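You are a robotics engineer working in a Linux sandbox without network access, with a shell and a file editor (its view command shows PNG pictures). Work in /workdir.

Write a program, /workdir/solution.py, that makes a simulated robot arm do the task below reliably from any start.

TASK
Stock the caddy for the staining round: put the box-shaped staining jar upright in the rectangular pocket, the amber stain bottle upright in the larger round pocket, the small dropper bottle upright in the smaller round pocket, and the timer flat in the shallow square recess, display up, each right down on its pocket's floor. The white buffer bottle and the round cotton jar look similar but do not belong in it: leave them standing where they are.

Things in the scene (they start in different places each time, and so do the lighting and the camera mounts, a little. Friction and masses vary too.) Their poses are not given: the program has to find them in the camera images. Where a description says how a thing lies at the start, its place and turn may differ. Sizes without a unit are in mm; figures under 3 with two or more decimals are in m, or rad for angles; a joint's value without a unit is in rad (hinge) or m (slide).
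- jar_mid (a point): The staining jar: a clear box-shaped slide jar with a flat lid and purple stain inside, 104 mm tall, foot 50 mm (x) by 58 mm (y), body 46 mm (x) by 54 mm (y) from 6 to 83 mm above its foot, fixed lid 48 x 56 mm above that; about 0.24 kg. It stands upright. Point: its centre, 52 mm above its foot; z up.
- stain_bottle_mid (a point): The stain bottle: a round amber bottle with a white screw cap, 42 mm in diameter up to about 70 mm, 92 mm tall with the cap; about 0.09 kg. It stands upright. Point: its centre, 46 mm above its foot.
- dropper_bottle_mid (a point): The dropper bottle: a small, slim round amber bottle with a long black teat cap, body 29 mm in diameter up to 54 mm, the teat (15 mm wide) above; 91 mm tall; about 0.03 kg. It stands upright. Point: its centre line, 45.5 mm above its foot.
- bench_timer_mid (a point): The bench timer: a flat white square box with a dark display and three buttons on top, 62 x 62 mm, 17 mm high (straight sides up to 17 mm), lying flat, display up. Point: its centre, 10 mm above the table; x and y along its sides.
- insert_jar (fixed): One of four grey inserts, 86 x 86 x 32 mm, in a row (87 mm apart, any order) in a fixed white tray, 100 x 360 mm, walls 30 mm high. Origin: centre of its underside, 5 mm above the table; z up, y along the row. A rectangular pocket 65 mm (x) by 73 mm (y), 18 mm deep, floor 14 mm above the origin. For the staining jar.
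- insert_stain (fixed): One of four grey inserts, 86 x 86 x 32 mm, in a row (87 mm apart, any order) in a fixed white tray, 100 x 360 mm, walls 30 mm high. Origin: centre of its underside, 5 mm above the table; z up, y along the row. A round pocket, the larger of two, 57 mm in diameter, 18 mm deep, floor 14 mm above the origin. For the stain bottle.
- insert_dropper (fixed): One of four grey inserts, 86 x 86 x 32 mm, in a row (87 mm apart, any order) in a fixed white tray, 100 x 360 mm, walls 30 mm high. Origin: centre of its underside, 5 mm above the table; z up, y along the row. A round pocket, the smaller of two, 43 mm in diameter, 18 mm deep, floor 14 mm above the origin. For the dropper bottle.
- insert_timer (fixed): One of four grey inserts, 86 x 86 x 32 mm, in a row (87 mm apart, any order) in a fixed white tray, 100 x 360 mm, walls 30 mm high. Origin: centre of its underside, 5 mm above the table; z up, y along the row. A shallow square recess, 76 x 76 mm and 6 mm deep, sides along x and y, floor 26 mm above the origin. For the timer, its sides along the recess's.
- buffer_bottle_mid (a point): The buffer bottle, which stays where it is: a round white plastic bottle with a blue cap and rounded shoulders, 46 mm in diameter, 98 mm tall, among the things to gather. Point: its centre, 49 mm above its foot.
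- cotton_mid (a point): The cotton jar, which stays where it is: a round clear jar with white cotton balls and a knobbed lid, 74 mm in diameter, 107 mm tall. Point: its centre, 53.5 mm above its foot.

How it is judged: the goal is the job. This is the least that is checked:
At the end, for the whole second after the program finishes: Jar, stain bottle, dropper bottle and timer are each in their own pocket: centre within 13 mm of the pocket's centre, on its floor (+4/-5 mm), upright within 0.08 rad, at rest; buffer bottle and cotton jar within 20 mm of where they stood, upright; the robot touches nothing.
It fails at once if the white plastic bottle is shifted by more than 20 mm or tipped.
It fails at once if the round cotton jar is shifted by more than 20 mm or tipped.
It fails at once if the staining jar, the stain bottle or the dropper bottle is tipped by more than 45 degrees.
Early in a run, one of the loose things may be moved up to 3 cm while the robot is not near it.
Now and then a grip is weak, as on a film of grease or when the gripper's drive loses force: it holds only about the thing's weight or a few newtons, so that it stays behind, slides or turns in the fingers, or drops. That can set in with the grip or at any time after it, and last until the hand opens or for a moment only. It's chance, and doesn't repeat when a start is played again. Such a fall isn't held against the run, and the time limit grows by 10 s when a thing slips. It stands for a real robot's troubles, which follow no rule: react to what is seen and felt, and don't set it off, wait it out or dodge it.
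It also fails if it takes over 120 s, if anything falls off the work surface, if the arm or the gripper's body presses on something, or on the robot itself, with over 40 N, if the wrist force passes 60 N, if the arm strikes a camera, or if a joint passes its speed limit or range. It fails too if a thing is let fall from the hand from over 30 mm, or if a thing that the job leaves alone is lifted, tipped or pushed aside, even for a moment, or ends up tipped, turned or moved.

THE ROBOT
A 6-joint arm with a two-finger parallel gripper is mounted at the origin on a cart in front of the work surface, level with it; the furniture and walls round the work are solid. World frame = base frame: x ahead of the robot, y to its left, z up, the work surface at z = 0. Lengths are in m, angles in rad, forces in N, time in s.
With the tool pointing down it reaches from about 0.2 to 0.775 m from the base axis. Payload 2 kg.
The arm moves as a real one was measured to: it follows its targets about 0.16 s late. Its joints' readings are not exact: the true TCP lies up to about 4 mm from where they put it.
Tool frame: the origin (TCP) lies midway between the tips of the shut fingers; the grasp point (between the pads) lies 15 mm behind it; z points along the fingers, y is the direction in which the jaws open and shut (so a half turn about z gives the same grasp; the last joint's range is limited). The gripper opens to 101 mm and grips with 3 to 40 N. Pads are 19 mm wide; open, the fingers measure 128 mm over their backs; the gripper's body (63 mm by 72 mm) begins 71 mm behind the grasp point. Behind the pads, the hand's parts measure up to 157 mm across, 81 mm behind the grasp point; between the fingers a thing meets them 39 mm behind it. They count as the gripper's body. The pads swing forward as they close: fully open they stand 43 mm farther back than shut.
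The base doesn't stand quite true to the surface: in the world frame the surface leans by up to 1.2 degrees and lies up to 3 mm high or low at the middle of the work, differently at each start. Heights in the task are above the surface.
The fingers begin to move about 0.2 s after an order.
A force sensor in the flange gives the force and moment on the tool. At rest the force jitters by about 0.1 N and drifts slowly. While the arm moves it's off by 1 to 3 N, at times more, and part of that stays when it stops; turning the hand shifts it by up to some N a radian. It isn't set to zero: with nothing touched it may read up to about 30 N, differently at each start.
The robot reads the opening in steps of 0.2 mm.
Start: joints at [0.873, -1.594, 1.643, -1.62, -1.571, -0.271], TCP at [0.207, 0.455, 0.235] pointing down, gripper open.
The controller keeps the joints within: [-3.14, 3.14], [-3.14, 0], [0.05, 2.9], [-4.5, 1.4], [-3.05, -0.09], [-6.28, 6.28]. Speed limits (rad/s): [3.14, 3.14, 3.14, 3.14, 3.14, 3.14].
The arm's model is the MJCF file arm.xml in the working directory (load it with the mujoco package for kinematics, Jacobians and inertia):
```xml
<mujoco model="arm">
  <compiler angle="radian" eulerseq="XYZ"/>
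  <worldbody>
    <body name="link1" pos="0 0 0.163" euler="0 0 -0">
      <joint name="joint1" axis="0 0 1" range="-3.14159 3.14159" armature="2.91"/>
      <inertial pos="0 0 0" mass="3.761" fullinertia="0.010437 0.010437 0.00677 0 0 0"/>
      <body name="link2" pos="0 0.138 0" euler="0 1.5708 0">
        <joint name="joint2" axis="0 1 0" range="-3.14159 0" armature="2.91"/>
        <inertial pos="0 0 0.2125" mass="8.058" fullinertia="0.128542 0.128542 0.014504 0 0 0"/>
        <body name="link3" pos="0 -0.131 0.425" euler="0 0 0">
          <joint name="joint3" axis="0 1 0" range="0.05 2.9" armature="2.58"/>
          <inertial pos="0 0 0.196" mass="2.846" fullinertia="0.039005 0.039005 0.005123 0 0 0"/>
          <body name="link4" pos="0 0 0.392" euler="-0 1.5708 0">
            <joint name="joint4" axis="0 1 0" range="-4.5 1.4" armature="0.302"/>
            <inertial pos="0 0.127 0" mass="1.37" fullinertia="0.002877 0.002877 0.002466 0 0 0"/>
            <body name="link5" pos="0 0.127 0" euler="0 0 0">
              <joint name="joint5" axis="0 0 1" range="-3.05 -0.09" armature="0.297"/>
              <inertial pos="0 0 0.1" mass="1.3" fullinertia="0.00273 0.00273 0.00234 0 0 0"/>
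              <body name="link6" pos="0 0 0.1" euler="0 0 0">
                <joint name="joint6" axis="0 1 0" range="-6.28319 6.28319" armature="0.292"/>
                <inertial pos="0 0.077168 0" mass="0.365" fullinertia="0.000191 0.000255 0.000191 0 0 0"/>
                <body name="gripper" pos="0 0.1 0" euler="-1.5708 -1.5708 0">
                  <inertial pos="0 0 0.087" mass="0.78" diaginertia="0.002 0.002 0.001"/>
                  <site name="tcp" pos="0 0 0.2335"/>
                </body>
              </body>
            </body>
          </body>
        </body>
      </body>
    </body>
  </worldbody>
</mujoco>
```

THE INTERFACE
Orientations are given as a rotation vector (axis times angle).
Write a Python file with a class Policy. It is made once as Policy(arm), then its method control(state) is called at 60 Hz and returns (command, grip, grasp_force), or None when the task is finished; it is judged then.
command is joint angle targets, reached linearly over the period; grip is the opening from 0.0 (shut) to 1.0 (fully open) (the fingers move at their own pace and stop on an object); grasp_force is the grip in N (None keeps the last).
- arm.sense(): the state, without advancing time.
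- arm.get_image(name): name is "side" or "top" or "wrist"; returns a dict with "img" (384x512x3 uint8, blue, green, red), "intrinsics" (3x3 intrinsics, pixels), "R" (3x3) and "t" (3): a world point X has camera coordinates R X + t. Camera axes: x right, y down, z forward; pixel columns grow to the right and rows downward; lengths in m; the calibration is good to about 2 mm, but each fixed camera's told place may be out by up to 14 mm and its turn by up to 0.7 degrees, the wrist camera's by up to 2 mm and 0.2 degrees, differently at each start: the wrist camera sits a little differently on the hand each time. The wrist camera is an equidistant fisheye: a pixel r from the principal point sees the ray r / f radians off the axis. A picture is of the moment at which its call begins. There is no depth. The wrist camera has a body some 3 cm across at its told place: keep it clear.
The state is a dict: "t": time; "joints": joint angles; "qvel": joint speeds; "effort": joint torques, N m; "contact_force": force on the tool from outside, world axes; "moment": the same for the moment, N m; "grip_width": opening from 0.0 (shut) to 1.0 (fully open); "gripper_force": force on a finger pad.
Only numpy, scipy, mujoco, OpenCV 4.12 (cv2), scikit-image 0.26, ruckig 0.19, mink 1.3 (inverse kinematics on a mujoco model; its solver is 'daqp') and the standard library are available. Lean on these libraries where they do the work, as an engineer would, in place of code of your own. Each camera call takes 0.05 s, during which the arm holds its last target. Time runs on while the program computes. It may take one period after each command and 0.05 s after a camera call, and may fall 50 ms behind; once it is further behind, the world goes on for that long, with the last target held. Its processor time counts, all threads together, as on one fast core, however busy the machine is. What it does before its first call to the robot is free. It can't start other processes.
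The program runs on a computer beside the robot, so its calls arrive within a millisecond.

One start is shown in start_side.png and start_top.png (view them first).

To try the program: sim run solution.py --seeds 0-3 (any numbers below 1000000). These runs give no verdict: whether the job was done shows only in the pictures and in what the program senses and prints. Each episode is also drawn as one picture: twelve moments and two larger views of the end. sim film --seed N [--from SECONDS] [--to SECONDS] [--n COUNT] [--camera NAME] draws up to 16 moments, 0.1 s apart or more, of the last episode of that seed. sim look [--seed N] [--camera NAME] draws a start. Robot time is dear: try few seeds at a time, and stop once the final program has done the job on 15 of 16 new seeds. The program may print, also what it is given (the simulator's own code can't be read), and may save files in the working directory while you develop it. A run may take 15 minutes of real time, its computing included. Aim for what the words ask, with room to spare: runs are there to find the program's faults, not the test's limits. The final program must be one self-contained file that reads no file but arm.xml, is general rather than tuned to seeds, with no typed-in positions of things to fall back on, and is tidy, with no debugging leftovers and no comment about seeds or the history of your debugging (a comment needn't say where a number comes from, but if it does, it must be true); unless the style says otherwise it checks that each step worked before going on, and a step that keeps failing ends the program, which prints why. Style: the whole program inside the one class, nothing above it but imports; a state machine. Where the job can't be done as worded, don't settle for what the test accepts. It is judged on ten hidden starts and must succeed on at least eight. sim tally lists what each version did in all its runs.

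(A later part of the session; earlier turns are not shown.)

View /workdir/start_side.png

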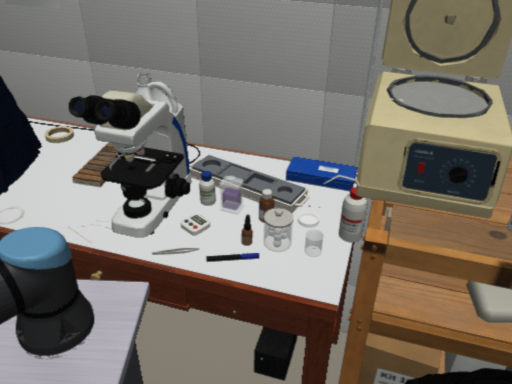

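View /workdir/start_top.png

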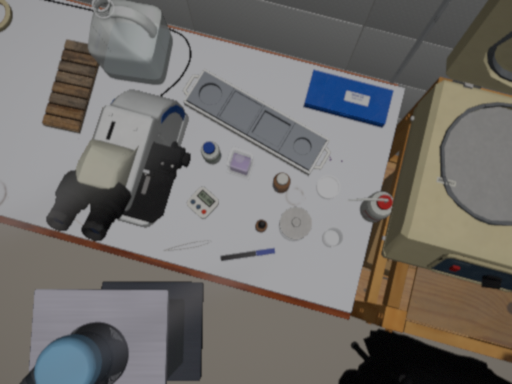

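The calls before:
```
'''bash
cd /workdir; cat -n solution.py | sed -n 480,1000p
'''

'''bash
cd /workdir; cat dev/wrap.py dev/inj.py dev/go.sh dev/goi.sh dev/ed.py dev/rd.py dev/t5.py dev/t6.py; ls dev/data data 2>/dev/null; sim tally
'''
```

```text
   480	        """The height at which a thing would stand at each place: on the bench, on the tray or in a pocket."""
   481	        heights = self.table[0] + places @ self.table[1:]
   482	        if self.tray is not None:
   483	            local = (places - self.tray[:2, 3]) @ self.tray[:2, :2]
   484	            heights = heights + self.INSERT_TOP * np.all(np.abs(local) < (0.05, 0.18), axis=1)
   485	            for pocket, (outline, depth) in self.POCKETS.items():
   486	                play = (np.array(outline) - min(self.SIZES[name][0])) / 2
   487	                offset = np.abs(local - (0, (self.slots[pocket] - 1.5) * self.INSERT_PITCH))
   488	                heights = heights - depth * np.all((offset < play + 0.005) & (play > 0), axis=1)
   489	        return heights
   490	
   491	    def _stood(self, name, pose):
   492	        """The pose set upright on whatever is below it."""
   493	        return self._pose(np.r_[pose[:2, 3], self._ground(name, pose[None, :2, 3])], self._yaw(pose))
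   494	
   495	    # ---------------------------------------------------------------- planning
   496	
   497	    def _build_cell(self):
   498	        """The arm's model for kinematics, with shapes for the arm, the hand and all it must miss."""
   499	        spec = mujoco.MjSpec.from_file("arm.xml")
   500	        kinds = mujoco.mjtGeom
   501	        self.posture = mink.Configuration(spec.compile())
   502	        self.reach = mink.FrameTask("tcp", "site", position_cost=1.0, orientation_cost=0.3)
   503	        for body, radius, ends in (("link2", 0.050, (0, 0, 0, 0, 0, 0.4)), ("link2", 0.060, (0, 0, 0.38, 0, 0, 0.425)),
   504	                                   ("link3", 0.060, (0, 0.02, 0, 0, 0.14, 0)), ("link3", 0.040, (0, 0, 0, 0, 0, 0.392)),
   505	                                   ("link4", 0.042, (0, -0.02, 0, 0, 0.12, 0)), ("link5", 0.042, (0, 0, -0.02, 0, 0, 0.1)),
   506	                                   ("link6", 0.042, (0, -0.02, 0, 0, 0.08, 0)),
   507	                                   ("gripper", 0.020, (0.03, 0, 0.045, 0.099, 0.0045, 0.06))):  # the camera
   508	            spec.body(body).add_geom(type=kinds.mjGEOM_CAPSULE, size=(radius, 0, 0), fromto=ends)
   509	        for index, (_, half) in enumerate(self._hand_boxes(0.0)):
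   510	            spec.body("gripper").add_geom(name=f"hand{index}", type=kinds.mjGEOM_BOX, size=half)
   511	        for name, (footprint, height) in {**self.SIZES, "tray": ((0.1, 0.39), self.INSERT_TOP)}.items():
   512	            kind = kinds.mjGEOM_BOX if len(footprint) == 2 else kinds.mjGEOM_CYLINDER
   513	            half = np.resize(np.r_[footprint, height] / 2, 3)
   514	            spec.worldbody.add_geom(name=name, type=kind, size=half)
   515	            spec.body("gripper").add_geom(name="held " + name, type=kind, size=half)
   516	        bench = spec.worldbody.add_body(name="bench", mocap=True)
   517	        for index, (sides, outline) in enumerate(self.KEEP_OUT_PRISMS):
   518	            spec.add_mesh(name=f"prism{index}", uservert=np.ravel([(x, y, z) for x, z in outline for y in sides]) / 1000)
   519	            bench.add_geom(type=kinds.mjGEOM_MESH, meshname=f"prism{index}")
   520	        for radius, ends in self.KEEP_OUT_RODS:
   521	            bench.add_geom(type=kinds.mjGEOM_CAPSULE, size=(radius / 1000, 0, 0), fromto=np.array(ends) / 1000)
   522	        self.model = spec.compile()
   523	        self.model.geom_sameframe[:] = 0
   524	        self.data = mujoco.MjData(self.model)
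   525	        self.fixtures = list(np.flatnonzero(self.model.geom_bodyid == self.model.body("bench").id))
   526	        self.links = [index for index in range(self.model.ngeom)
   527	                      if not self.model.geom(index).name and index not in self.fixtures]
   528	
   529	    def _arrange(self, opening, ignore=(), held=None):
   530	        """Sets the scene for _room. held: the name of a thing in the hand and its pose in the tool frame."""
   531	        def put(name, pose):
   532	            geom = self.model.geom(name)
   533	            geom.pos[:] = pose[:3, 3]
   534	            mujoco.mju_mat2Quat(geom.quat, pose[:3, :3].ravel())
   535	            return geom.id
   536	
   537	        def middle(name):
   538	            return self._pose((0, 0, (self.INSERT_TOP if name == "tray" else self.SIZES[name][1]) / 2))
   539	
   540	        bench = self._pose(pitch=-self.table[1], roll=self.table[2]) @ self._pose(yaw=self.BENCH_YAW)
   541	        self.data.mocap_pos[0] = 0, 0, self.table[0]
   542	        mujoco.mju_mat2Quat(self.data.mocap_quat[0], bench[:3, :3].ravel())
   543	        flange = self._pose(self.model.site_pos[0])
   544	        moving = [put(f"hand{index}", flange @ pose) for index, (pose, _) in enumerate(self._hand_boxes(opening))]
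   545	        if held:
   546	            moving.append(put("held " + held[0], flange @ held[1] @ middle(held[0])))
   547	        standing = [put(name, pose @ middle(name)) for name, pose in {**self.things, "tray": self.tray}.items()
   548	                    if pose is not None and name not in ignore]
   549	        self.moving, self.standing = np.array(self.links + moving), np.array(self.fixtures + standing)
   550	
   551	    def _room(self, joints):
   552	        """The smallest gap between the robot and anything else, up to ROOMY. The arm's gaps count half."""
   553	        if joints is None:
   554	            return -1.0
   555	        self._tool(joints)
   556	        centres, radii = self.data.geom_xpos, self.model.geom_rbound
   557	        bounds = (np.linalg.norm(centres[self.moving, None] - centres[self.standing], axis=2)
   558	                  - radii[self.moving, None] - radii[self.standing])
   559	        return min([self.ROOMY] + [self._gap(self.moving[a], self.standing[b]) * (0.5 if a < len(self.links) else 1)
   560	                                   for a, b in np.argwhere(bounds < 2 * self.ROOMY)])
   561	
   562	    def _gap(self, first, second):
   563	        """mj_geomDistance now and then gives exactly 0 for two boxes that are apart; a nudge cures it."""
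   564	        for axis in (0, 1, 2, 0, 1, 2):
   565	            gap = mujoco.mj_geomDistance(self.model, self.data, first, second, 2 * self.ROOMY, None)
   566	            if gap != 0:
   567	                break
   568	            self.data.geom_xpos[first, axis] += 1e-5
   569	        return gap
   570	
   571	    def _route_room(self, route, least):
   572	        """The room along a route; gives up as soon as it is less than the least of interest."""
   573	        room, joints = self.ROOMY, None
   574	        for start, end in itertools.pairwise(route):
   575	            count = 2 + int(np.max(np.abs(end - start) / (0.02, 0.02, 0.03, 0.2, 0.08)))
   576	            for hand in np.linspace(start, end, count):
   577	                joints = self._solve(hand, joints)
   578	                room = min(room, self._room(joints))
   579	                if room < least:
   580	                    return room
   581	        return room
   582	
   583	    def _holds(self, name, pose, tilt, play):
   584	        """The clear ways to hold a thing at a pose; tilt is the hand's once the thing is upright."""
   585	        if self._leans(pose):  # the jaws lie across the lean
   586	            heading, lean = np.arctan2(pose[1, 2], pose[0, 2]), np.arccos(pose[2, 2])
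   587	            turns = [(heading, tilt + lean), (heading + np.pi, tilt - lean)]
   588	        else:
   589	            count = 4 if self._is_box(name) else 16
   590	            turns = [(self._yaw(pose) + 2 * np.pi * index / count, tilt) for index in range(count)]
   591	        widths, height, _ = self.GRIPS[name]
   592	        tips = pose[:3, 3] + pose[:3, 2] * (height + 0.0095 * abs(np.sin(tilt)))
   593	        holds = []
   594	        for yaw, pitch in turns:
   595	            yaw = self.CAMERA_SIDE + self._wrap(yaw - self.CAMERA_SIDE, 2 * np.pi)
   596	            axes = self._pose(yaw=yaw, pitch=pitch)[:3, :3]
   597	            width = widths[np.argmax(np.abs(axes[:, 1] @ pose[:3, :2]))]
   598	            hand = np.r_[tips - axes[:, 2] * self._pad_setback(width), yaw, pitch]
   599	            if abs(pitch) < 1.1:
   600	                holds.append(SimpleNamespace(hand=hand, width=width, joints=self._solve(hand), room=self.ROOMY))
   601	        for width, extra in itertools.product(set(widths), (play, 0.0)):
   602	            self._arrange(width + extra, ignore=(name, "tray") if pose[2, 3] > 0.015 else (name,))
   603	            for hold in holds:
   604	                if hold.width == width and hold.room > self.TIGHT:
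   605	                    hold.room = min(hold.room, self._room(hold.joints))
   606	        return [hold for hold in holds if hold.room > self.TIGHT]
   607	
   608	    def _plan_order(self, todo, known):
   609	        """The cost of the best order in which to move these things, and its first job."""
   610	        if todo and todo not in known:
   611	            known[todo] = 100.0 * len(todo), None
   612	            away = {name: abs((np.linalg.inv(self.tray) @ self.things[name])[0, 3]) for name in todo}
   613	            for name in sorted(todo, key=lambda name: (name != "timer", away[name])):
   614	                job = self._plan_job(name)
   615	                if job is None or job.cost >= known[todo][0] - 0.3:
   616	                    continue
   617	                start, self.things[name] = self.things[name], self._pocket(name, self.tray)
   618	                cost = job.cost + self._plan_order(todo - {name}, known)[0]
   619	                self.things[name] = start
   620	                if cost < known[todo][0]:
   621	                    known[todo] = cost, job
   622	                if cost < 0.3 * len(todo):
   623	                    break
   624	        return known.get(todo, (0.0, None))
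   625	
   626	    def _plan_job(self, name):
   627	        """The least tilted roomy grip on a thing with a clear way into its pocket, or None."""
   628	        start, pocket = self.things[name], self._pocket(name, self.tray)
   629	        best, least = None, self.TIGHT
   630	        for tilt in self.TILTS + (self.RIGHTING_TILTS if self._leans(start) else ()):
   631	            picks = self._holds(name, start, tilt, self.PICK_PLAY)
   632	            places = self._holds(name, pocket, tilt, self.RELEASE_PLAY) if picks else []
   633	            options = []
   634	            for pick, place in itertools.product(picks, places):
   635	                if pick.width == place.width and min(pick.room, place.room) > least:
   636	                    turning = (abs(pick.hand[3] - place.hand[3]) + 0.3 * abs(pick.hand[3] - self.hand[3])
   637	                               + 0.3 * abs(place.hand[3] - self.CAMERA_SIDE))
   638	                    options.append((0.001 * turning + 0.2 * pick.width - min(pick.room, place.room), pick, place))
   639	            for _, pick, place in sorted(options, key=lambda option: option[0])[:3]:
   640	                job = self._plan_route(name, pick.hand, place.hand, pick.width, least)
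   641	                if job is not None:
   642	                    best, least = job, job.room + 0.0015
   643	                    if least > self.ROOMY:
   644	                        return best
   645	        return best
   646	
   647	    def _plan_route(self, name, pick, place, width, least):
   648	        """A job that carries low where there is room, round a neighbour if need be, else over the top."""
   649	        held = np.linalg.inv(self._hand_pose(pick)) @ self.things[name]
   650	        limit = self.ROOMY
   651	        for hand, play in ((pick, self.PICK_PLAY), (place, self.RELEASE_PLAY)):
   652	            self._arrange(width + play, ignore=(name, "tray"))
   653	            limit = min(limit, self._route_room([hand, self._above(hand)], least))
   654	        self._arrange(width, ignore=(name,), held=(name, held))
   655	        way = place - pick
   656	        aside = np.r_[np.array([-way[1], way[0]]) / max(np.linalg.norm(way[:2]), 1e-6), 0, 0, 0]
   657	        rim = place[2] + self.POCKETS[name][1]
   658	        job = None
   659	        for height, detour in itertools.chain(itertools.product([self.CARRY_LOW], (0, 0.04, -0.04, 0.08, -0.08)),
   660	                                              itertools.product([self.CARRY_HIGH], (0, 0.06, -0.06))):
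   661	            if limit < least:
   662	                break
   663	            route = [pick, (pick + place) / 2 + detour * aside, place] if detour else [pick, place]
   664	            route = [np.r_[hand[:2], rim + height, hand[3:]] for hand in route]
   665	            room = min(limit, self._route_room(route, least))
   666	            if room >= least:
   667	                high = height == self.CARRY_HIGH
   668	                job = SimpleNamespace(name=name, pick=pick.copy(), width=width, held=held, room=room, upsets=0,
   669	                                      route=route + high * [np.r_[place[:2], rim + self.CARRY_LOW, place[3:]]],
   670	                                      cost=((self.ROOMY - room) / 0.004) ** 2 + 0.8 * high)
   671	                least = room + 0.003
   672	        return job
   673	
   674	    def _hand_over(self, pocket):
   675	        """The hand that stands the held thing upright and square on a pocket's floor."""
   676	        job, hand = self.job, self.hand.copy()
   677	        axis = (self._pose(yaw=-hand[3]) @ self._hand_pose(hand) @ job.held)[:3, 2]
   678	        righted = hand - [0, 0, 0, 0, np.arctan2(axis[0], axis[2])]
   679	        self._arrange(job.width, ignore=(job.name, "tray"))
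   680	        for hand in (righted, hand):
   681	            if self._is_box(job.name):
   682	                hand[3] += self._wrap(self._yaw(pocket) - self._yaw(self._hand_pose(hand) @ job.held), np.pi / 2)
   683	            hand[:3] += (pocket - self._hand_pose(hand) @ job.held)[:3, 3]
   684	            if self._room(self._solve(hand)) > 0:
   685	                break
   686	        return hand
   687	
   688	    # ------------------------------------------------------------------ vision
   689	
   690	    def _build_looks(self):
   691	        """How the things look, in mm.
   692	
   693	        parts: convex pieces from the bottom up, each with the image channel in which its outline shows.
   694	        marks: points at which a colour is expected."""
   695	        ring, grid = self._ring, self._grid
   696	
   697	        def turned(*profile):
   698	            return np.vstack([ring(radius, z) for radius, z in profile])
   699	
   700	        self.parts = {
   701	            "timer": [("dark", grid((-22, 22), (-22, 0), (18,)))] + [("dark", ring(6.2, 18.5, 16, x, 16)) for x in (-18, 0, 18)],
   702	            "jar": [("purple", grid((-17, 17), (-21, 21), (9, 57.5)))],
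   703	            "stain": [("any", turned((19, 0), (21, 3), (21, 60.5), (13, 76))), ("any", turned((13, 76), (13, 90.5))),
< truncated lines 225-291 >
...    "black": ramp(light, 0.42, 0.3) * ramp(np.abs(red - blue), 0.08, 0.04),
   771	            "dark": ramp(light, 0.8, 0.65),
   772	            "bright": ramp(light, 0.72, 0.85),
   773	            "grey": ramp(light, 0.92, 0.84) * ramp(np.abs(warmth), 0.16, 0.1) * ramp(light, 0.12, 0.2),
   774	            "rim": ramp(cv2.dilate(slope, np.ones((3, 3), np.uint8)), 0.005, 0.015),
   775	        }
   776	        return view
   777	
   778	    @staticmethod
   779	    def _project(view, points):
   780	        local = points @ view.R.T + view.t
   781	        off_axis = np.maximum(np.hypot(local[..., 0], local[..., 1]), 1e-9)
   782	        scale = view.K[0, 0] * np.arctan2(off_axis, local[..., 2]) / off_axis
   783	        return local[..., :2] * scale[..., None] + view.K[:2, 2]
   784	
   785	    @staticmethod
   786	    def _lookup(image, pixels):
   787	        """Nearest-pixel values; the image's border stands for all that lies outside it."""
   788	        column = np.clip(pixels[..., 0] + 0.5, 0, image.shape[1] - 1).astype(int)
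   789	        row = np.clip(pixels[..., 1] + 0.5, 0, image.shape[0] - 1).astype(int)
   790	        return image[row, column]
   791	
   792	    def _likeness(self, name, poses, views):
   793	        """Those of the poses at which all colour marks of a thing show, best first, and their scores."""
   794	        scores = np.ones(len(poses))
   795	        for colour, points in self.marks[name]:
   796	            world = self._apply(poses, points)
   797	            hits, count = np.zeros(len(poses)), np.zeros(len(poses))
   798	            for view in views:
   799	                pixels = self._project(view, world)
   800	                seen = self._lookup(view.seen, pixels)
   801	                value = self._lookup(view.colours[colour.removeprefix("not ")], pixels)
   802	                hits += (seen * (1 - value if colour.startswith("not ") else value)).sum(axis=1)
   803	                count += seen.sum(axis=1)
   804	            hidden = len(points) * len(views) - count
   805	            share = (hits + 0.1 * hidden) / (count + 0.3 * hidden)
   806	            keep = hits > 0.2 * np.maximum(count, 0.3 * hidden)
   807	            poses, scores = poses[keep], (scores * share)[keep]
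   808	        order = np.argsort(-scores)
   809	        return poses[order], scores[order] ** (1 / len(self.marks[name]))
   810	
   811	    def _contour(self, parts, pose, view):
   812	        """Per part: its channel, visible outline points (thing's frame), their pixels and outward normals."""
   813	        covered = np.zeros_like(view.seen)
   814	        for channel, vertices in reversed(parts):
   815	            pixels = self._project(view, self._apply(pose, vertices)).astype(np.float32)
   816	            hull = cv2.convexHull(pixels, returnPoints=False).ravel()
   817	            onward = np.roll(hull, -1)
   818	            along = np.r_[0, np.cumsum(np.linalg.norm(pixels[onward] - pixels[hull], axis=1))]
   819	            spaced = np.linspace(0, along[-1], int(np.clip(along[-1] / 3, 8, 90)), endpoint=False) + 0.5
   820	            place = np.interp(spaced, along, np.arange(len(along)))
   821	            edge = np.minimum(place.astype(int), len(hull) - 1)
   822	            step = (vertices[onward] - vertices[hull])[edge]
   823	            points = vertices[hull][edge] + (place - edge)[:, None] * step
   824	            at = self._project(view, self._apply(pose, points))
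   825	            tangent = self._project(view, self._apply(pose, points + 0.01 * step)) - at
   826	            normals = tangent[:, ::-1] * [1, -1] / np.maximum(np.linalg.norm(tangent, axis=1), 1e-9)[:, None]
   827	            keep = (self._lookup(view.seen, at) > 0) & (self._lookup(covered, at) == 0)
   828	            polygon = np.round(pixels[hull]).astype(np.int32)
   829	            cv2.polylines(cv2.fillConvexPoly(covered, polygon, 1), [polygon], True, 1, 3)
   830	            if keep.any():
   831	                yield channel, points[keep], at[keep], normals[keep]
   832	
   833	    def _match_edges(self, parts, pose, view, reach):
   834	        """Outline points, their normals, the image edge found within reach of each, and its weight."""
   835	        matches = [np.empty((0, 3)), np.empty((0, 2)), np.empty((0, 2)), np.empty(0)]
   836	        offsets = np.arange(-reach - 1, reach + 1.1, 0.5)
   837	        for channel, points, at, normals in self._contour(parts, pose, view):
   838	            probes = (at[:, None] + offsets[:, None] * normals[:, None]).astype(np.float32)
   839	            profile = cv2.remap(view.channels[channel], probes, None, cv2.INTER_LINEAR)
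   840	            drop = profile[:, :-2] - profile[:, 2:]
   841	            if channel == "any":
   842	                drop = np.sqrt((drop ** 2).mean(axis=2))
   843	            drop = drop * self._lookup(view.seen, probes[:, 1:-1])
   844	            left, middle, right = drop[:, :-2], drop[:, 1:-1], drop[:, 2:]
   845	            peaks = np.maximum(middle, 0) * (middle >= left) * (middle > right)
   846	            best = np.arange(len(at)), np.argmax(np.sqrt(peaks) * np.exp(-(offsets[2:-2] / reach) ** 2), axis=1)
   847	            between = 0.25 * (left - right)[best] / np.minimum((left + right - 2 * middle)[best], -1e-6)
   848	            found = at + (offsets[2:-2][best[1]] + np.clip(between, -0.5, 0.5))[:, None] * normals
   849	            weight = np.clip((peaks[best] - 0.008) / 0.04, 0, 1)
   850	            matches = [np.concatenate(pair) for pair in zip(matches, (points, normals, found, weight))]
   851	        return matches
   852	
   853	    def _fit(self, parts, guess, views, slack, reaches=(6, 4, 2.5, 2)):
   854	        """Moves an outline onto the image edges. Returns the pose and the share of the outline on an edge.
   855	
   856	        slack: how far the guess may be out along and about its own axes."""
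   857	        def moved(change):
   858	            step = np.eye(4)
   859	            step[:3, :3], step[:3, 3] = cv2.Rodrigues(change[3:] * slack[3:])[0], change[:3] * slack[:3]
   860	            return guess @ step
   861	
   862	        def misses(change):
   863	            pose = moved(change)
   864	            return np.concatenate([((self._project(view, self._apply(pose, points)) - found) * normals).sum(axis=1)
   865	                                   for view, (points, normals, found, _) in zip(views, matches)])
   866	
   867	        def residuals(change):
   868	            miss = misses(change)
   869	            return np.r_[weight * miss / np.sqrt(1 + np.abs(miss) * 3 / reach), 3 * change]
   870	
   871	        change, slack = np.zeros(6), np.array(slack)
   872	        for reach in reaches:
   873	            matches = [self._match_edges(parts, moved(change), view, reach) for view in views]
   874	            weight = np.concatenate([match[3] for match in matches])
   875	            if len(weight) < 15:
   876	                return guess, 0.0
   877	            change = least_squares(residuals, change, method="lm", xtol=1e-2, ftol=1e-3).x
   878	        return moved(change), float(np.mean((np.abs(misses(change)) < 1.5) & (weight > 0.1)))
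   879	
   880	    def _best_fit(self, name, poses, views, slack, expected=None):
   881	        """Fits the expected pose and then the likeliest distinct ones. Returns the best if it is convincing."""
   882	        def likeliest(poses):
   883	            poses = self._likeness(name, poses, views)[0]
   884	            while len(poses):
   885	                yield poses[0]
   886	                difference = np.abs(poses[:, :3] - poses[0, :3]) / (0.4, 0.4, 0.25, 0.008)
   887	                poses = poses[difference.max(axis=(1, 2)) > 1]
   888	
   889	        best, best_merit = None, 0.6
   890	        for guess in itertools.chain([] if expected is None else [expected], itertools.islice(likeliest(poses), 14)):
   891	            pose, support = self._fit(self.parts[name], guess, views, slack)
   892	            merit = support * min(1.0, self._likeness(name, pose[None], views)[1].sum() / 0.65)
   893	            if merit > best_merit and (expected is None or guess is expected or merit > 0.8):
   894	                best, best_merit = pose, merit
   895	            if best_merit > (0.78 if guess is expected else 0.88):
   896	                break
   897	        return best
   898	
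   899	    @staticmethod
   900	    def _places(area, step):
   901	        return np.stack(np.meshgrid(*[np.arange(low, high, step) for low, high in area]), -1).reshape(-1, 2)
   902	
   903	    @staticmethod
   904	    def _spread(poses, places):
   905	        """Each of the poses shifted to each of the places."""
   906	        spread = np.repeat(poses, len(places), axis=0)
   907	        spread[:, :3, 3] += np.tile(places, (len(poses), 1))
   908	        return spread
   909	
   910	    def _upright_poses(self, name, area):
   911	        places = self._places(area, 0.01 if name == "tray" else 0.004)
   912	        span, count = {"tray": (np.pi, 48), "jar": (np.pi, 12), "timer": (2 * np.pi, 32)}.get(name, (0, 1))
   913	        turns = [self._pose(yaw=span * (index / count - 0.5)) for index in range(count)]
   914	        return self._spread(turns, np.c_[places, self._ground(name, places)])
   915	
   916	    def _locate(self, name, views, near=None, free_height=False):
   917	        """Searches the work area, or just round a pose, for a thing standing upright."""
   918	        poses = self._upright_poses(name, self.WORK_AREA if near is None else near[:2, 3:] + [-0.045, 0.045])
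   919	        slack = 0.01, 0.01, 0.01 if free_height else 0.0003, 0.004, 0.004, 0.3
   920	        return self._best_fit(name, poses, views, slack, near)
   921	
   922	    def _locate_fallen(self, name, views):
   923	        """Searches the work area for a thing that may stand, lean or lie."""
   924	        poses = [self._upright_poses(name, self.WORK_AREA)]
   925	        footprint, height = self.SIZES[name]
   926	        places = self._places(self.WORK_AREA, 0.008)
   927	        for lean in () if name == "timer" else (0.4, 0.8, 1.2, np.pi / 2):
   928	            middle = (height * np.cos(lean) + footprint[0] * np.sin(lean)) / 2
   929	            turns = [self._pose((0, 0, middle), heading, lean) @ self._pose((0, 0, -height / 2), spin)
   930	                     for heading in np.arange(16) * np.pi / 8 for spin in (0, np.pi / 2)[:len(footprint)]]
   931	            spread = self._spread(turns, np.c_[places, self._ground(name, places)])
   932	            poses.append(self._likeness(name, spread, views)[0])
   933	        pose = self._best_fit(name, np.concatenate(poses), views, (0.02, 0.02, 0.02, 0.3, 0.3, 0.3))
   934	        if pose is None or self._leans(pose):
   935	            return pose
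   936	        return self._locate(name, views, near=self._stood(name, pose))
   937	
   938	    def _find_tray(self, views):
   939	        """Finds the row of inserts, tells them apart by their rims and fits the tray to these."""
   940	        self.tray = None
   941	        rough = self._locate("tray", views[:2], free_height=True)
   942	        if rough is None:
   943	            return False
   944	        rough, _ = self._fit(self.parts["tray"], rough, views, (0.01, 0.01, 0.01, 0.01, 0.01, 0.1))
   945	        names, slack = list(self.POCKETS), (0.001, 0.001, 0.0005, 0.001, 0.001, 0.001)
   946	        supports = [[self._fit([self._rim(name, slot)], rough, views, slack, (3, 2))[1] for slot in range(4)] for name in names]
   947	        self.slots = dict(zip(names, linear_sum_assignment(supports, maximize=True)[1]))
   948	        rims = [self._rim(name, slot) for name, slot in self.slots.items()]
   949	        tray, support = self._fit(rims, rough, views, (0.005, 0.005, 0.005, 0.01, 0.01, 0.02), (3, 2, 2))
   950	        self.tray = tray if support > 0.45 else None
   951	        return self.tray is not None
   952	
   953	    def _see_tray(self, views):
   954	        """The tray as these views show it: they share the camera's mounting error with the things in them."""
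   955	        rims = [self._rim(name, slot) for name, slot in self.slots.items()]
   956	        tray, support = self._fit(rims, self.tray, views, (0.003, 0.003, 0.0003, 0.001, 0.001, 0.003), (5, 3, 2))
   957	        return tray if support > 0.25 else self.tray
   958	
   959	    def _fit_table(self):
   960	        """Fits the plane of the bench to the tray and the things, and stands the things on it."""
   961	        ends = self._apply(self.tray, self._grid((0,), (-130, -45, 45, 130), (0,)))
   962	        feet = np.vstack([ends] + [pose[:3, 3] for name, pose in self.things.items() if name != "cotton"])
   963	        self.table = least_squares(lambda plane: np.r_[plane[0] + feet[:, :2] @ plane[1:] - feet[:, 2], 0.05 * plane[1:]],
   964	                                   np.zeros(3), loss="soft_l1", f_scale=0.001).x
   965	        for name, pose in self.things.items():
   966	            self.things[name] = self._stood(name, pose)
   967	
   968	    def _refresh(self, views, names):
   969	        """Updates the poses of the named things. Returns those that are not seen."""
   970	        unseen = []
   971	        for name in sorted(names):
   972	            old = self.things[name]
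   973	            if self._leans(old):
   974	                pose = self._best_fit(name, old[None], views, (0.002, 0.002, 0.002, 0.02, 0.02, 0.02))
   975	            else:
   976	                pose = self._locate(name, views, near=self._stood(name, old))
   977	            if pose is None:
   978	                unseen.append(name)
   979	            else:
   980	                self.things[name] = pose
   981	        return unseen
   982	
   983	    def _take_stock(self, names, views):
   984	        """Notes which of the things, just seen in the views, stand upright and square in their pockets."""
   985	        tray = self._see_tray(views)
   986	        for name in names:
   987	            offset = np.linalg.inv(self._pocket(name, tray)) @ self.things[name]
   988	            askew = self._is_box(name) and abs(self._wrap(self._yaw(offset), np.pi / 2)) > 0.12
   989	            off_centre, off_floor = np.linalg.norm(offset[:2, 3]), abs(offset[2, 3])
   990	            if askew or self._leans(offset) or off_centre > 0.0065 or off_floor > 0.004:
   991	                self.stocked.discard(name)
   992	                self._say(f"the {name} is not in its pocket")
   993	            else:
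   994	                self.stocked.add(name)
   995	                self._say(f"the {name} is in its pocket, {1000 * off_centre:.1f} mm off centre")
   996	
   997	    def _update_held(self, view):
   998	        """Measures how the thing sits in the fingers. Returns how far its foot has moved there.
   999	
  1000	        It can have slid down and turned about the pads; either is believed only if it fits better."""
```

```text

import os, pickle
_Base = Policy
class Policy(_Base):
    def __init__(s, arm):
        super().__init__(arm); s.tag=os.urandom(2).hex(); s.weak=False
        print('tag',s.tag); s.f=open(f'/workdir/data/r_{s.tag}.pkl','wb')
    def _dump(s,*a): pickle.dump(a,s.f); s.f.flush()
    def _make_view(s, shot, tool, opening):
        s._dump('pic',s.sensed['t'],s.state,shot,tool,opening,dict(s.things),s.job and dict(vars(s.job)),s.tray,dict(s.slots),s.table)
        return super()._make_view(shot,tool,opening)
    def _update_held(s,v):
        o=s.job.held; r=super()._update_held(v); h=s.job.held
        w=cv2.Rodrigues(h[:3,:3]@o[:3,:3].T)[0].ravel()
        if h is o: print('        held: unseen',s.state)
        elif r>.0025 or abs(w).max()>.03: print('        held',s.state,np.round(1000*(h-o)[:3,3],1),np.round(w,3))
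        return r
    def _lower_onto(s,h):
        r=yield from super()._lower_onto(h); s.low='%s %.1f'%(r,1000*(s.hand[2]-h)); return r
    def _take_stock(s,n,v):
        say=s._say
        s._say=lambda t:say(t+' [%s]'%getattr(s,'low',''))
        if s.state=='inspect': s._say=lambda t: 'not' in t and say(t)
        super()._take_stock(n,v); s._say=say
    def control(s, st):
        r=super().control(st)
        w=s.state in('lift','carry','seat') and st['gripper_force']<.7*s.force
        if w and not s.weak: print('        pad force sag at %.2f %s'%(st['t'],s.state))
        s.weak=w
        s._dump('st',st,s.state,None if s.hand is None else s.hand.copy(),s.opening,s.job and s.job.name)
        return r

_Logged = Policy
class Policy(_Logged):
    def __init__(s, arm):
        super().__init__(arm); g=np.random.default_rng()
        s.faults={n:[g.uniform(0,1.0),g.choice([3,5,7,25,25])] for n in g.permutation(list(s.POCKETS))[:2]}; s.left=0
    def control(s, st):
        r=super().control(st)
        if r is None: return r
        if s.state=='carry' and s.job.name in s.faults and s.job.route:
            f=s.faults[s.job.name]; a,b=s.job.pick[:2],s.job.route[-1][:2]
            if np.linalg.norm(s.hand[:2]-b)<=(1.01-f[0])*np.linalg.norm(a-b):
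                s.left=f[1]; s.w=st['grip_width']+.04; print('        INJECT %.2f'%st['t'],s.job.name,f); del s.faults[s.job.name]
        if s.left>0: s.left-=1; return r[0],s.w,r[2]
        return r
cd /workdir; cat solution.py dev/wrap.py > dev/logged.py; sim run dev/logged.py --seeds $1
cd /workdir; cat solution.py dev/wrap.py dev/inj.py > dev/injected.py; sim run dev/injected.py --seeds $1
s=open('/workdir/solution.py').read()
def between(a,b,new):
    global s
    i=s.index(a); j=s.index(b,i); s=s[:i]+new+s[j:]
def rep(a,b):
    global s
    assert s.count(a)==1,(a,s.count(a)); s=s.replace(a,b)
def save(): open('/workdir/solution.py','w').write(s)
from u import *
import sys,os
os.chdir('/workdir'); sys.path.insert(0,'/workdir')
import solution
def load(tag):
    f=open(f'/workdir/data/r_{tag}.pkl','rb'); st=[];pics=[]
    while 1:
        try: a=pickle.load(f)
        except EOFError: break
        (st if a[0]=='st' else pics).append(a[1:])
    return st,pics
def trace(st,t0,t1,k=2):
    for s,state,hand,op,name in [x for x in st if t0<=x[0]['t']<=t1][::k]:
        p,R=fk(s['joints']); print('%.2f %-8s'%(s['t'],state),np.round(p*1000,1),'cmd z %.1f'%(hand[2]*1000),np.round(s['contact_force'],1),np.round(s['moment'],2),'w %.1f gf %.1f'%(s['grip_width']*101,s['gripper_force']))
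def montage(pics,sel,out='m',k=1,cols=4):
    P=solution.Policy(None); ims=[]
    for t,state,shot,tool,op,things,job,tray,slots,table in pics:
        if not sel(t,state): continue
        im=cv2.resize(shot['img'],None,fx=k,fy=k,interpolation=cv2.INTER_CUBIC); v=P._make_view(shot,tool,op)
        cs,_=cv2.findContours(v.seen,cv2.RETR_LIST,cv2.CHAIN_APPROX_SIMPLE); cv2.drawContours(im,[np.int32(c*k) for c in cs],-1,(0,255,255),1)
        things=dict(things)
        if job and state in('grasp','lift','seat','carry','set_down'): things[job['name']]=tool@job['held']
        for n,T in things.items():
            for ch,pts,at,nr in P._contour(P.parts[n],T,v):
                for a in at: im[int((a[1]+.5)*k),int((a[0]+.5)*k)]=(0,255,0)
        cv2.putText(im,'%.1f %s'%(t,state),(5,15),0,.5,(0,0,255),1); ims.append(im)
    while len(ims)%cols: ims.append(ims[0]*0)
    cv2.imwrite(f'/workdir/pics/{out}.png',np.vstack([np.hstack(ims[i:i+cols]) for i in range(0,len(ims),cols)]))
from rd import *
def worst(P,q):
    if q is None: return 'noIK'
    P._tool(q); r=sorted((P._gap(a,b),a,b) for a in P.moving for b in P.standing)[0]
    return '%d %s/%s'%(r[0]*1000,P.model.geom(r[1]).name or P.model.body(P.model.geom_bodyid[r[1]]).name,P.model.geom(r[2]).name or P.fixtures.index(r[2]))
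def table(P,n):
      for nm,pose,play in (('pick',P.things[n],.017),('place',P._pocket(n,P.tray),.011)):
        print(n,nm,pose[:3,3])
        rows={}
        for tilt in (-.42,-.3,-.2,-.1,0,.1,.2,.3,.42):
            P.TIGHT=-9; H=P._holds(n,pose,tilt,play); P.TIGHT=.002
            for h in H:
                P._arrange(h.width+play,ignore=(n,'tray') if nm=='place' else (n,)); rows.setdefault(round(h.hand[3],2),[]).append('%-17s'%worst(P,h.joints))
        for k in sorted(rows): print('%5.2f'%k,*rows[k])
if __name__=='__main__':
  st,p=load(sys.argv[1]); P=solution.Policy(None)
  for i in map(int,sys.argv[3:]):
    t,state,shot,tool,op,P.things,job,P.tray,P.slots,P.table=p[i]; print(t,P.slots,{n:T[:2,3].round(3) for n,T in P.things.items()})
    table(P,sys.argv[2])
from u import *
import glob,time,sys,os,copy,io,contextlib
os.chdir('/workdir'); sys.path.insert(0,'/workdir')
import solution
g=np.random.default_rng(1)
def run(P):
    P.hand=np.array(P.VIEWPOINTS[2]); P.stocked=set(); P.tries=dict.fromkeys(P.POCKETS,0); out=[]; t=time.process_time()
    while len(P.stocked)<4:
        gen=P._plan()
        try:
            with contextlib.redirect_stdout(io.StringIO()):
                while 1: next(gen)
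        except StopIteration as e: r=e.value
        if r=='end': out.append('FAIL '+str([(n,P.things[n][:2,3].round(3),round(P._yaw(P.things[n]),2),int(P.slots[n])) for n in P.POCKETS if n not in P.stocked])+str(P.things['buffer'][:2,3])); break
        j=P.job; out.append('%s %d t%.1f h%d'%(j.name,j.room*1000+.5,j.pick[4],(j.route[0][2]-j.pick[2])*1000))
        P.things[j.name]=P._pocket(j.name,P.tray); P.stocked.add(j.name); P.hand=P._above(j.route[-1])
    print(' | '.join(out),'%.1fs'%(time.process_time()-t))
for f in sorted(glob.glob('data/c2_*')):
    P=solution.Policy(None); P.sensed={'t':0}
    o,l=pickle.load(open(f,'rb'))
    V=[P._make_view(d['wrist'],P._tool(d['st']['joints']),.101) for d in o[2:]]
    P._find_tray(V); P.things={n:P._locate(n,V,free_height=True) for n in P.SIZES}; P._fit_table()
    th=copy.deepcopy(P.things); print(f); run(P)
    for k in range(2):
        P.things=copy.deepcopy(th); P.slots=dict(zip(P.POCKETS,g.permutation(4))); run(P)
data:
c0_0.pkl
c0_1.pkl
c1_0.pkl
c2_010f91.pkl
c2_160b83.pkl
c2_4b6db0.pkl
c2_6414d4.pkl
c2_714827.pkl
c2_93493e.pkl
c2_b3604e.pkl
c2_bf7ff5.pkl
r_0139.pkl
r_0971.pkl
r_1154.pkl
r_1364.pkl
r_1d2d.pkl
r_22d8.pkl
r_2589.pkl
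r_2f62.pkl
r_3358.pkl
r_376d.pkl
r_4c90.pkl
r_6245.pkl
r_6558.pkl
r_6c1b.pkl
r_7310.pkl
r_7c87.pkl
r_7e8b.pkl
r_93fe.pkl
r_b21f.pkl
r_b869.pkl
r_c91e.pkl
r_d50b.pkl
r_dacc.pkl
r_ec18.pkl
r_efa0.pkl
r_f1c3.pkl
version 1, dev/cap0.py: 2 runs, on seeds 0-1; peak wrist force 0 N, highest fall 0 mm, largest shift of a thing to be left alone 0 mm
version 2, dev/cap1.py: 1 runs, on seeds 0; peak wrist force 2 N, highest fall 0 mm, largest shift of a thing to be left alone 0 mm
version 3, dev/cap2.py: 8 runs, on seeds 4-11; peak wrist force 2 N, highest fall 0 mm, largest shift of a thing to be left alone 0 mm
version 4, dev/cap2.py: 8 runs, on seeds 4-11; peak wrist force 2 N, highest fall 0 mm, largest shift of a thing to be left alone 0 mm
version 5, dev/logged.py: 2 runs, on seeds 0-1; peak wrist force 2 N, highest fall 0 mm, largest shift of a thing to be left alone 0 mm
version 6, dev/logged.py: 2 runs, on seeds 0-1; peak wrist force 10 N, highest fall 0 mm, largest shift of a thing to be left alone 0 mm
version 7, dev/logged.py: 8 runs, on seeds 2-9; peak wrist force 9 N, highest fall 1 mm, largest shift of a thing to be left alone 0 mm
version 8, dev/logged.py: 10 runs, on seeds 4-5,10-17; peak wrist force 16 N, highest fall 0 mm, largest shift of a thing to be left alone 0 mm
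version 9, dev/injected.py: 4 runs, on seeds 20-23; peak wrist force 45 N, highest fall 65 mm, largest shift of a thing to be left alone 1 mm
The program as it stands hasn't run.
```

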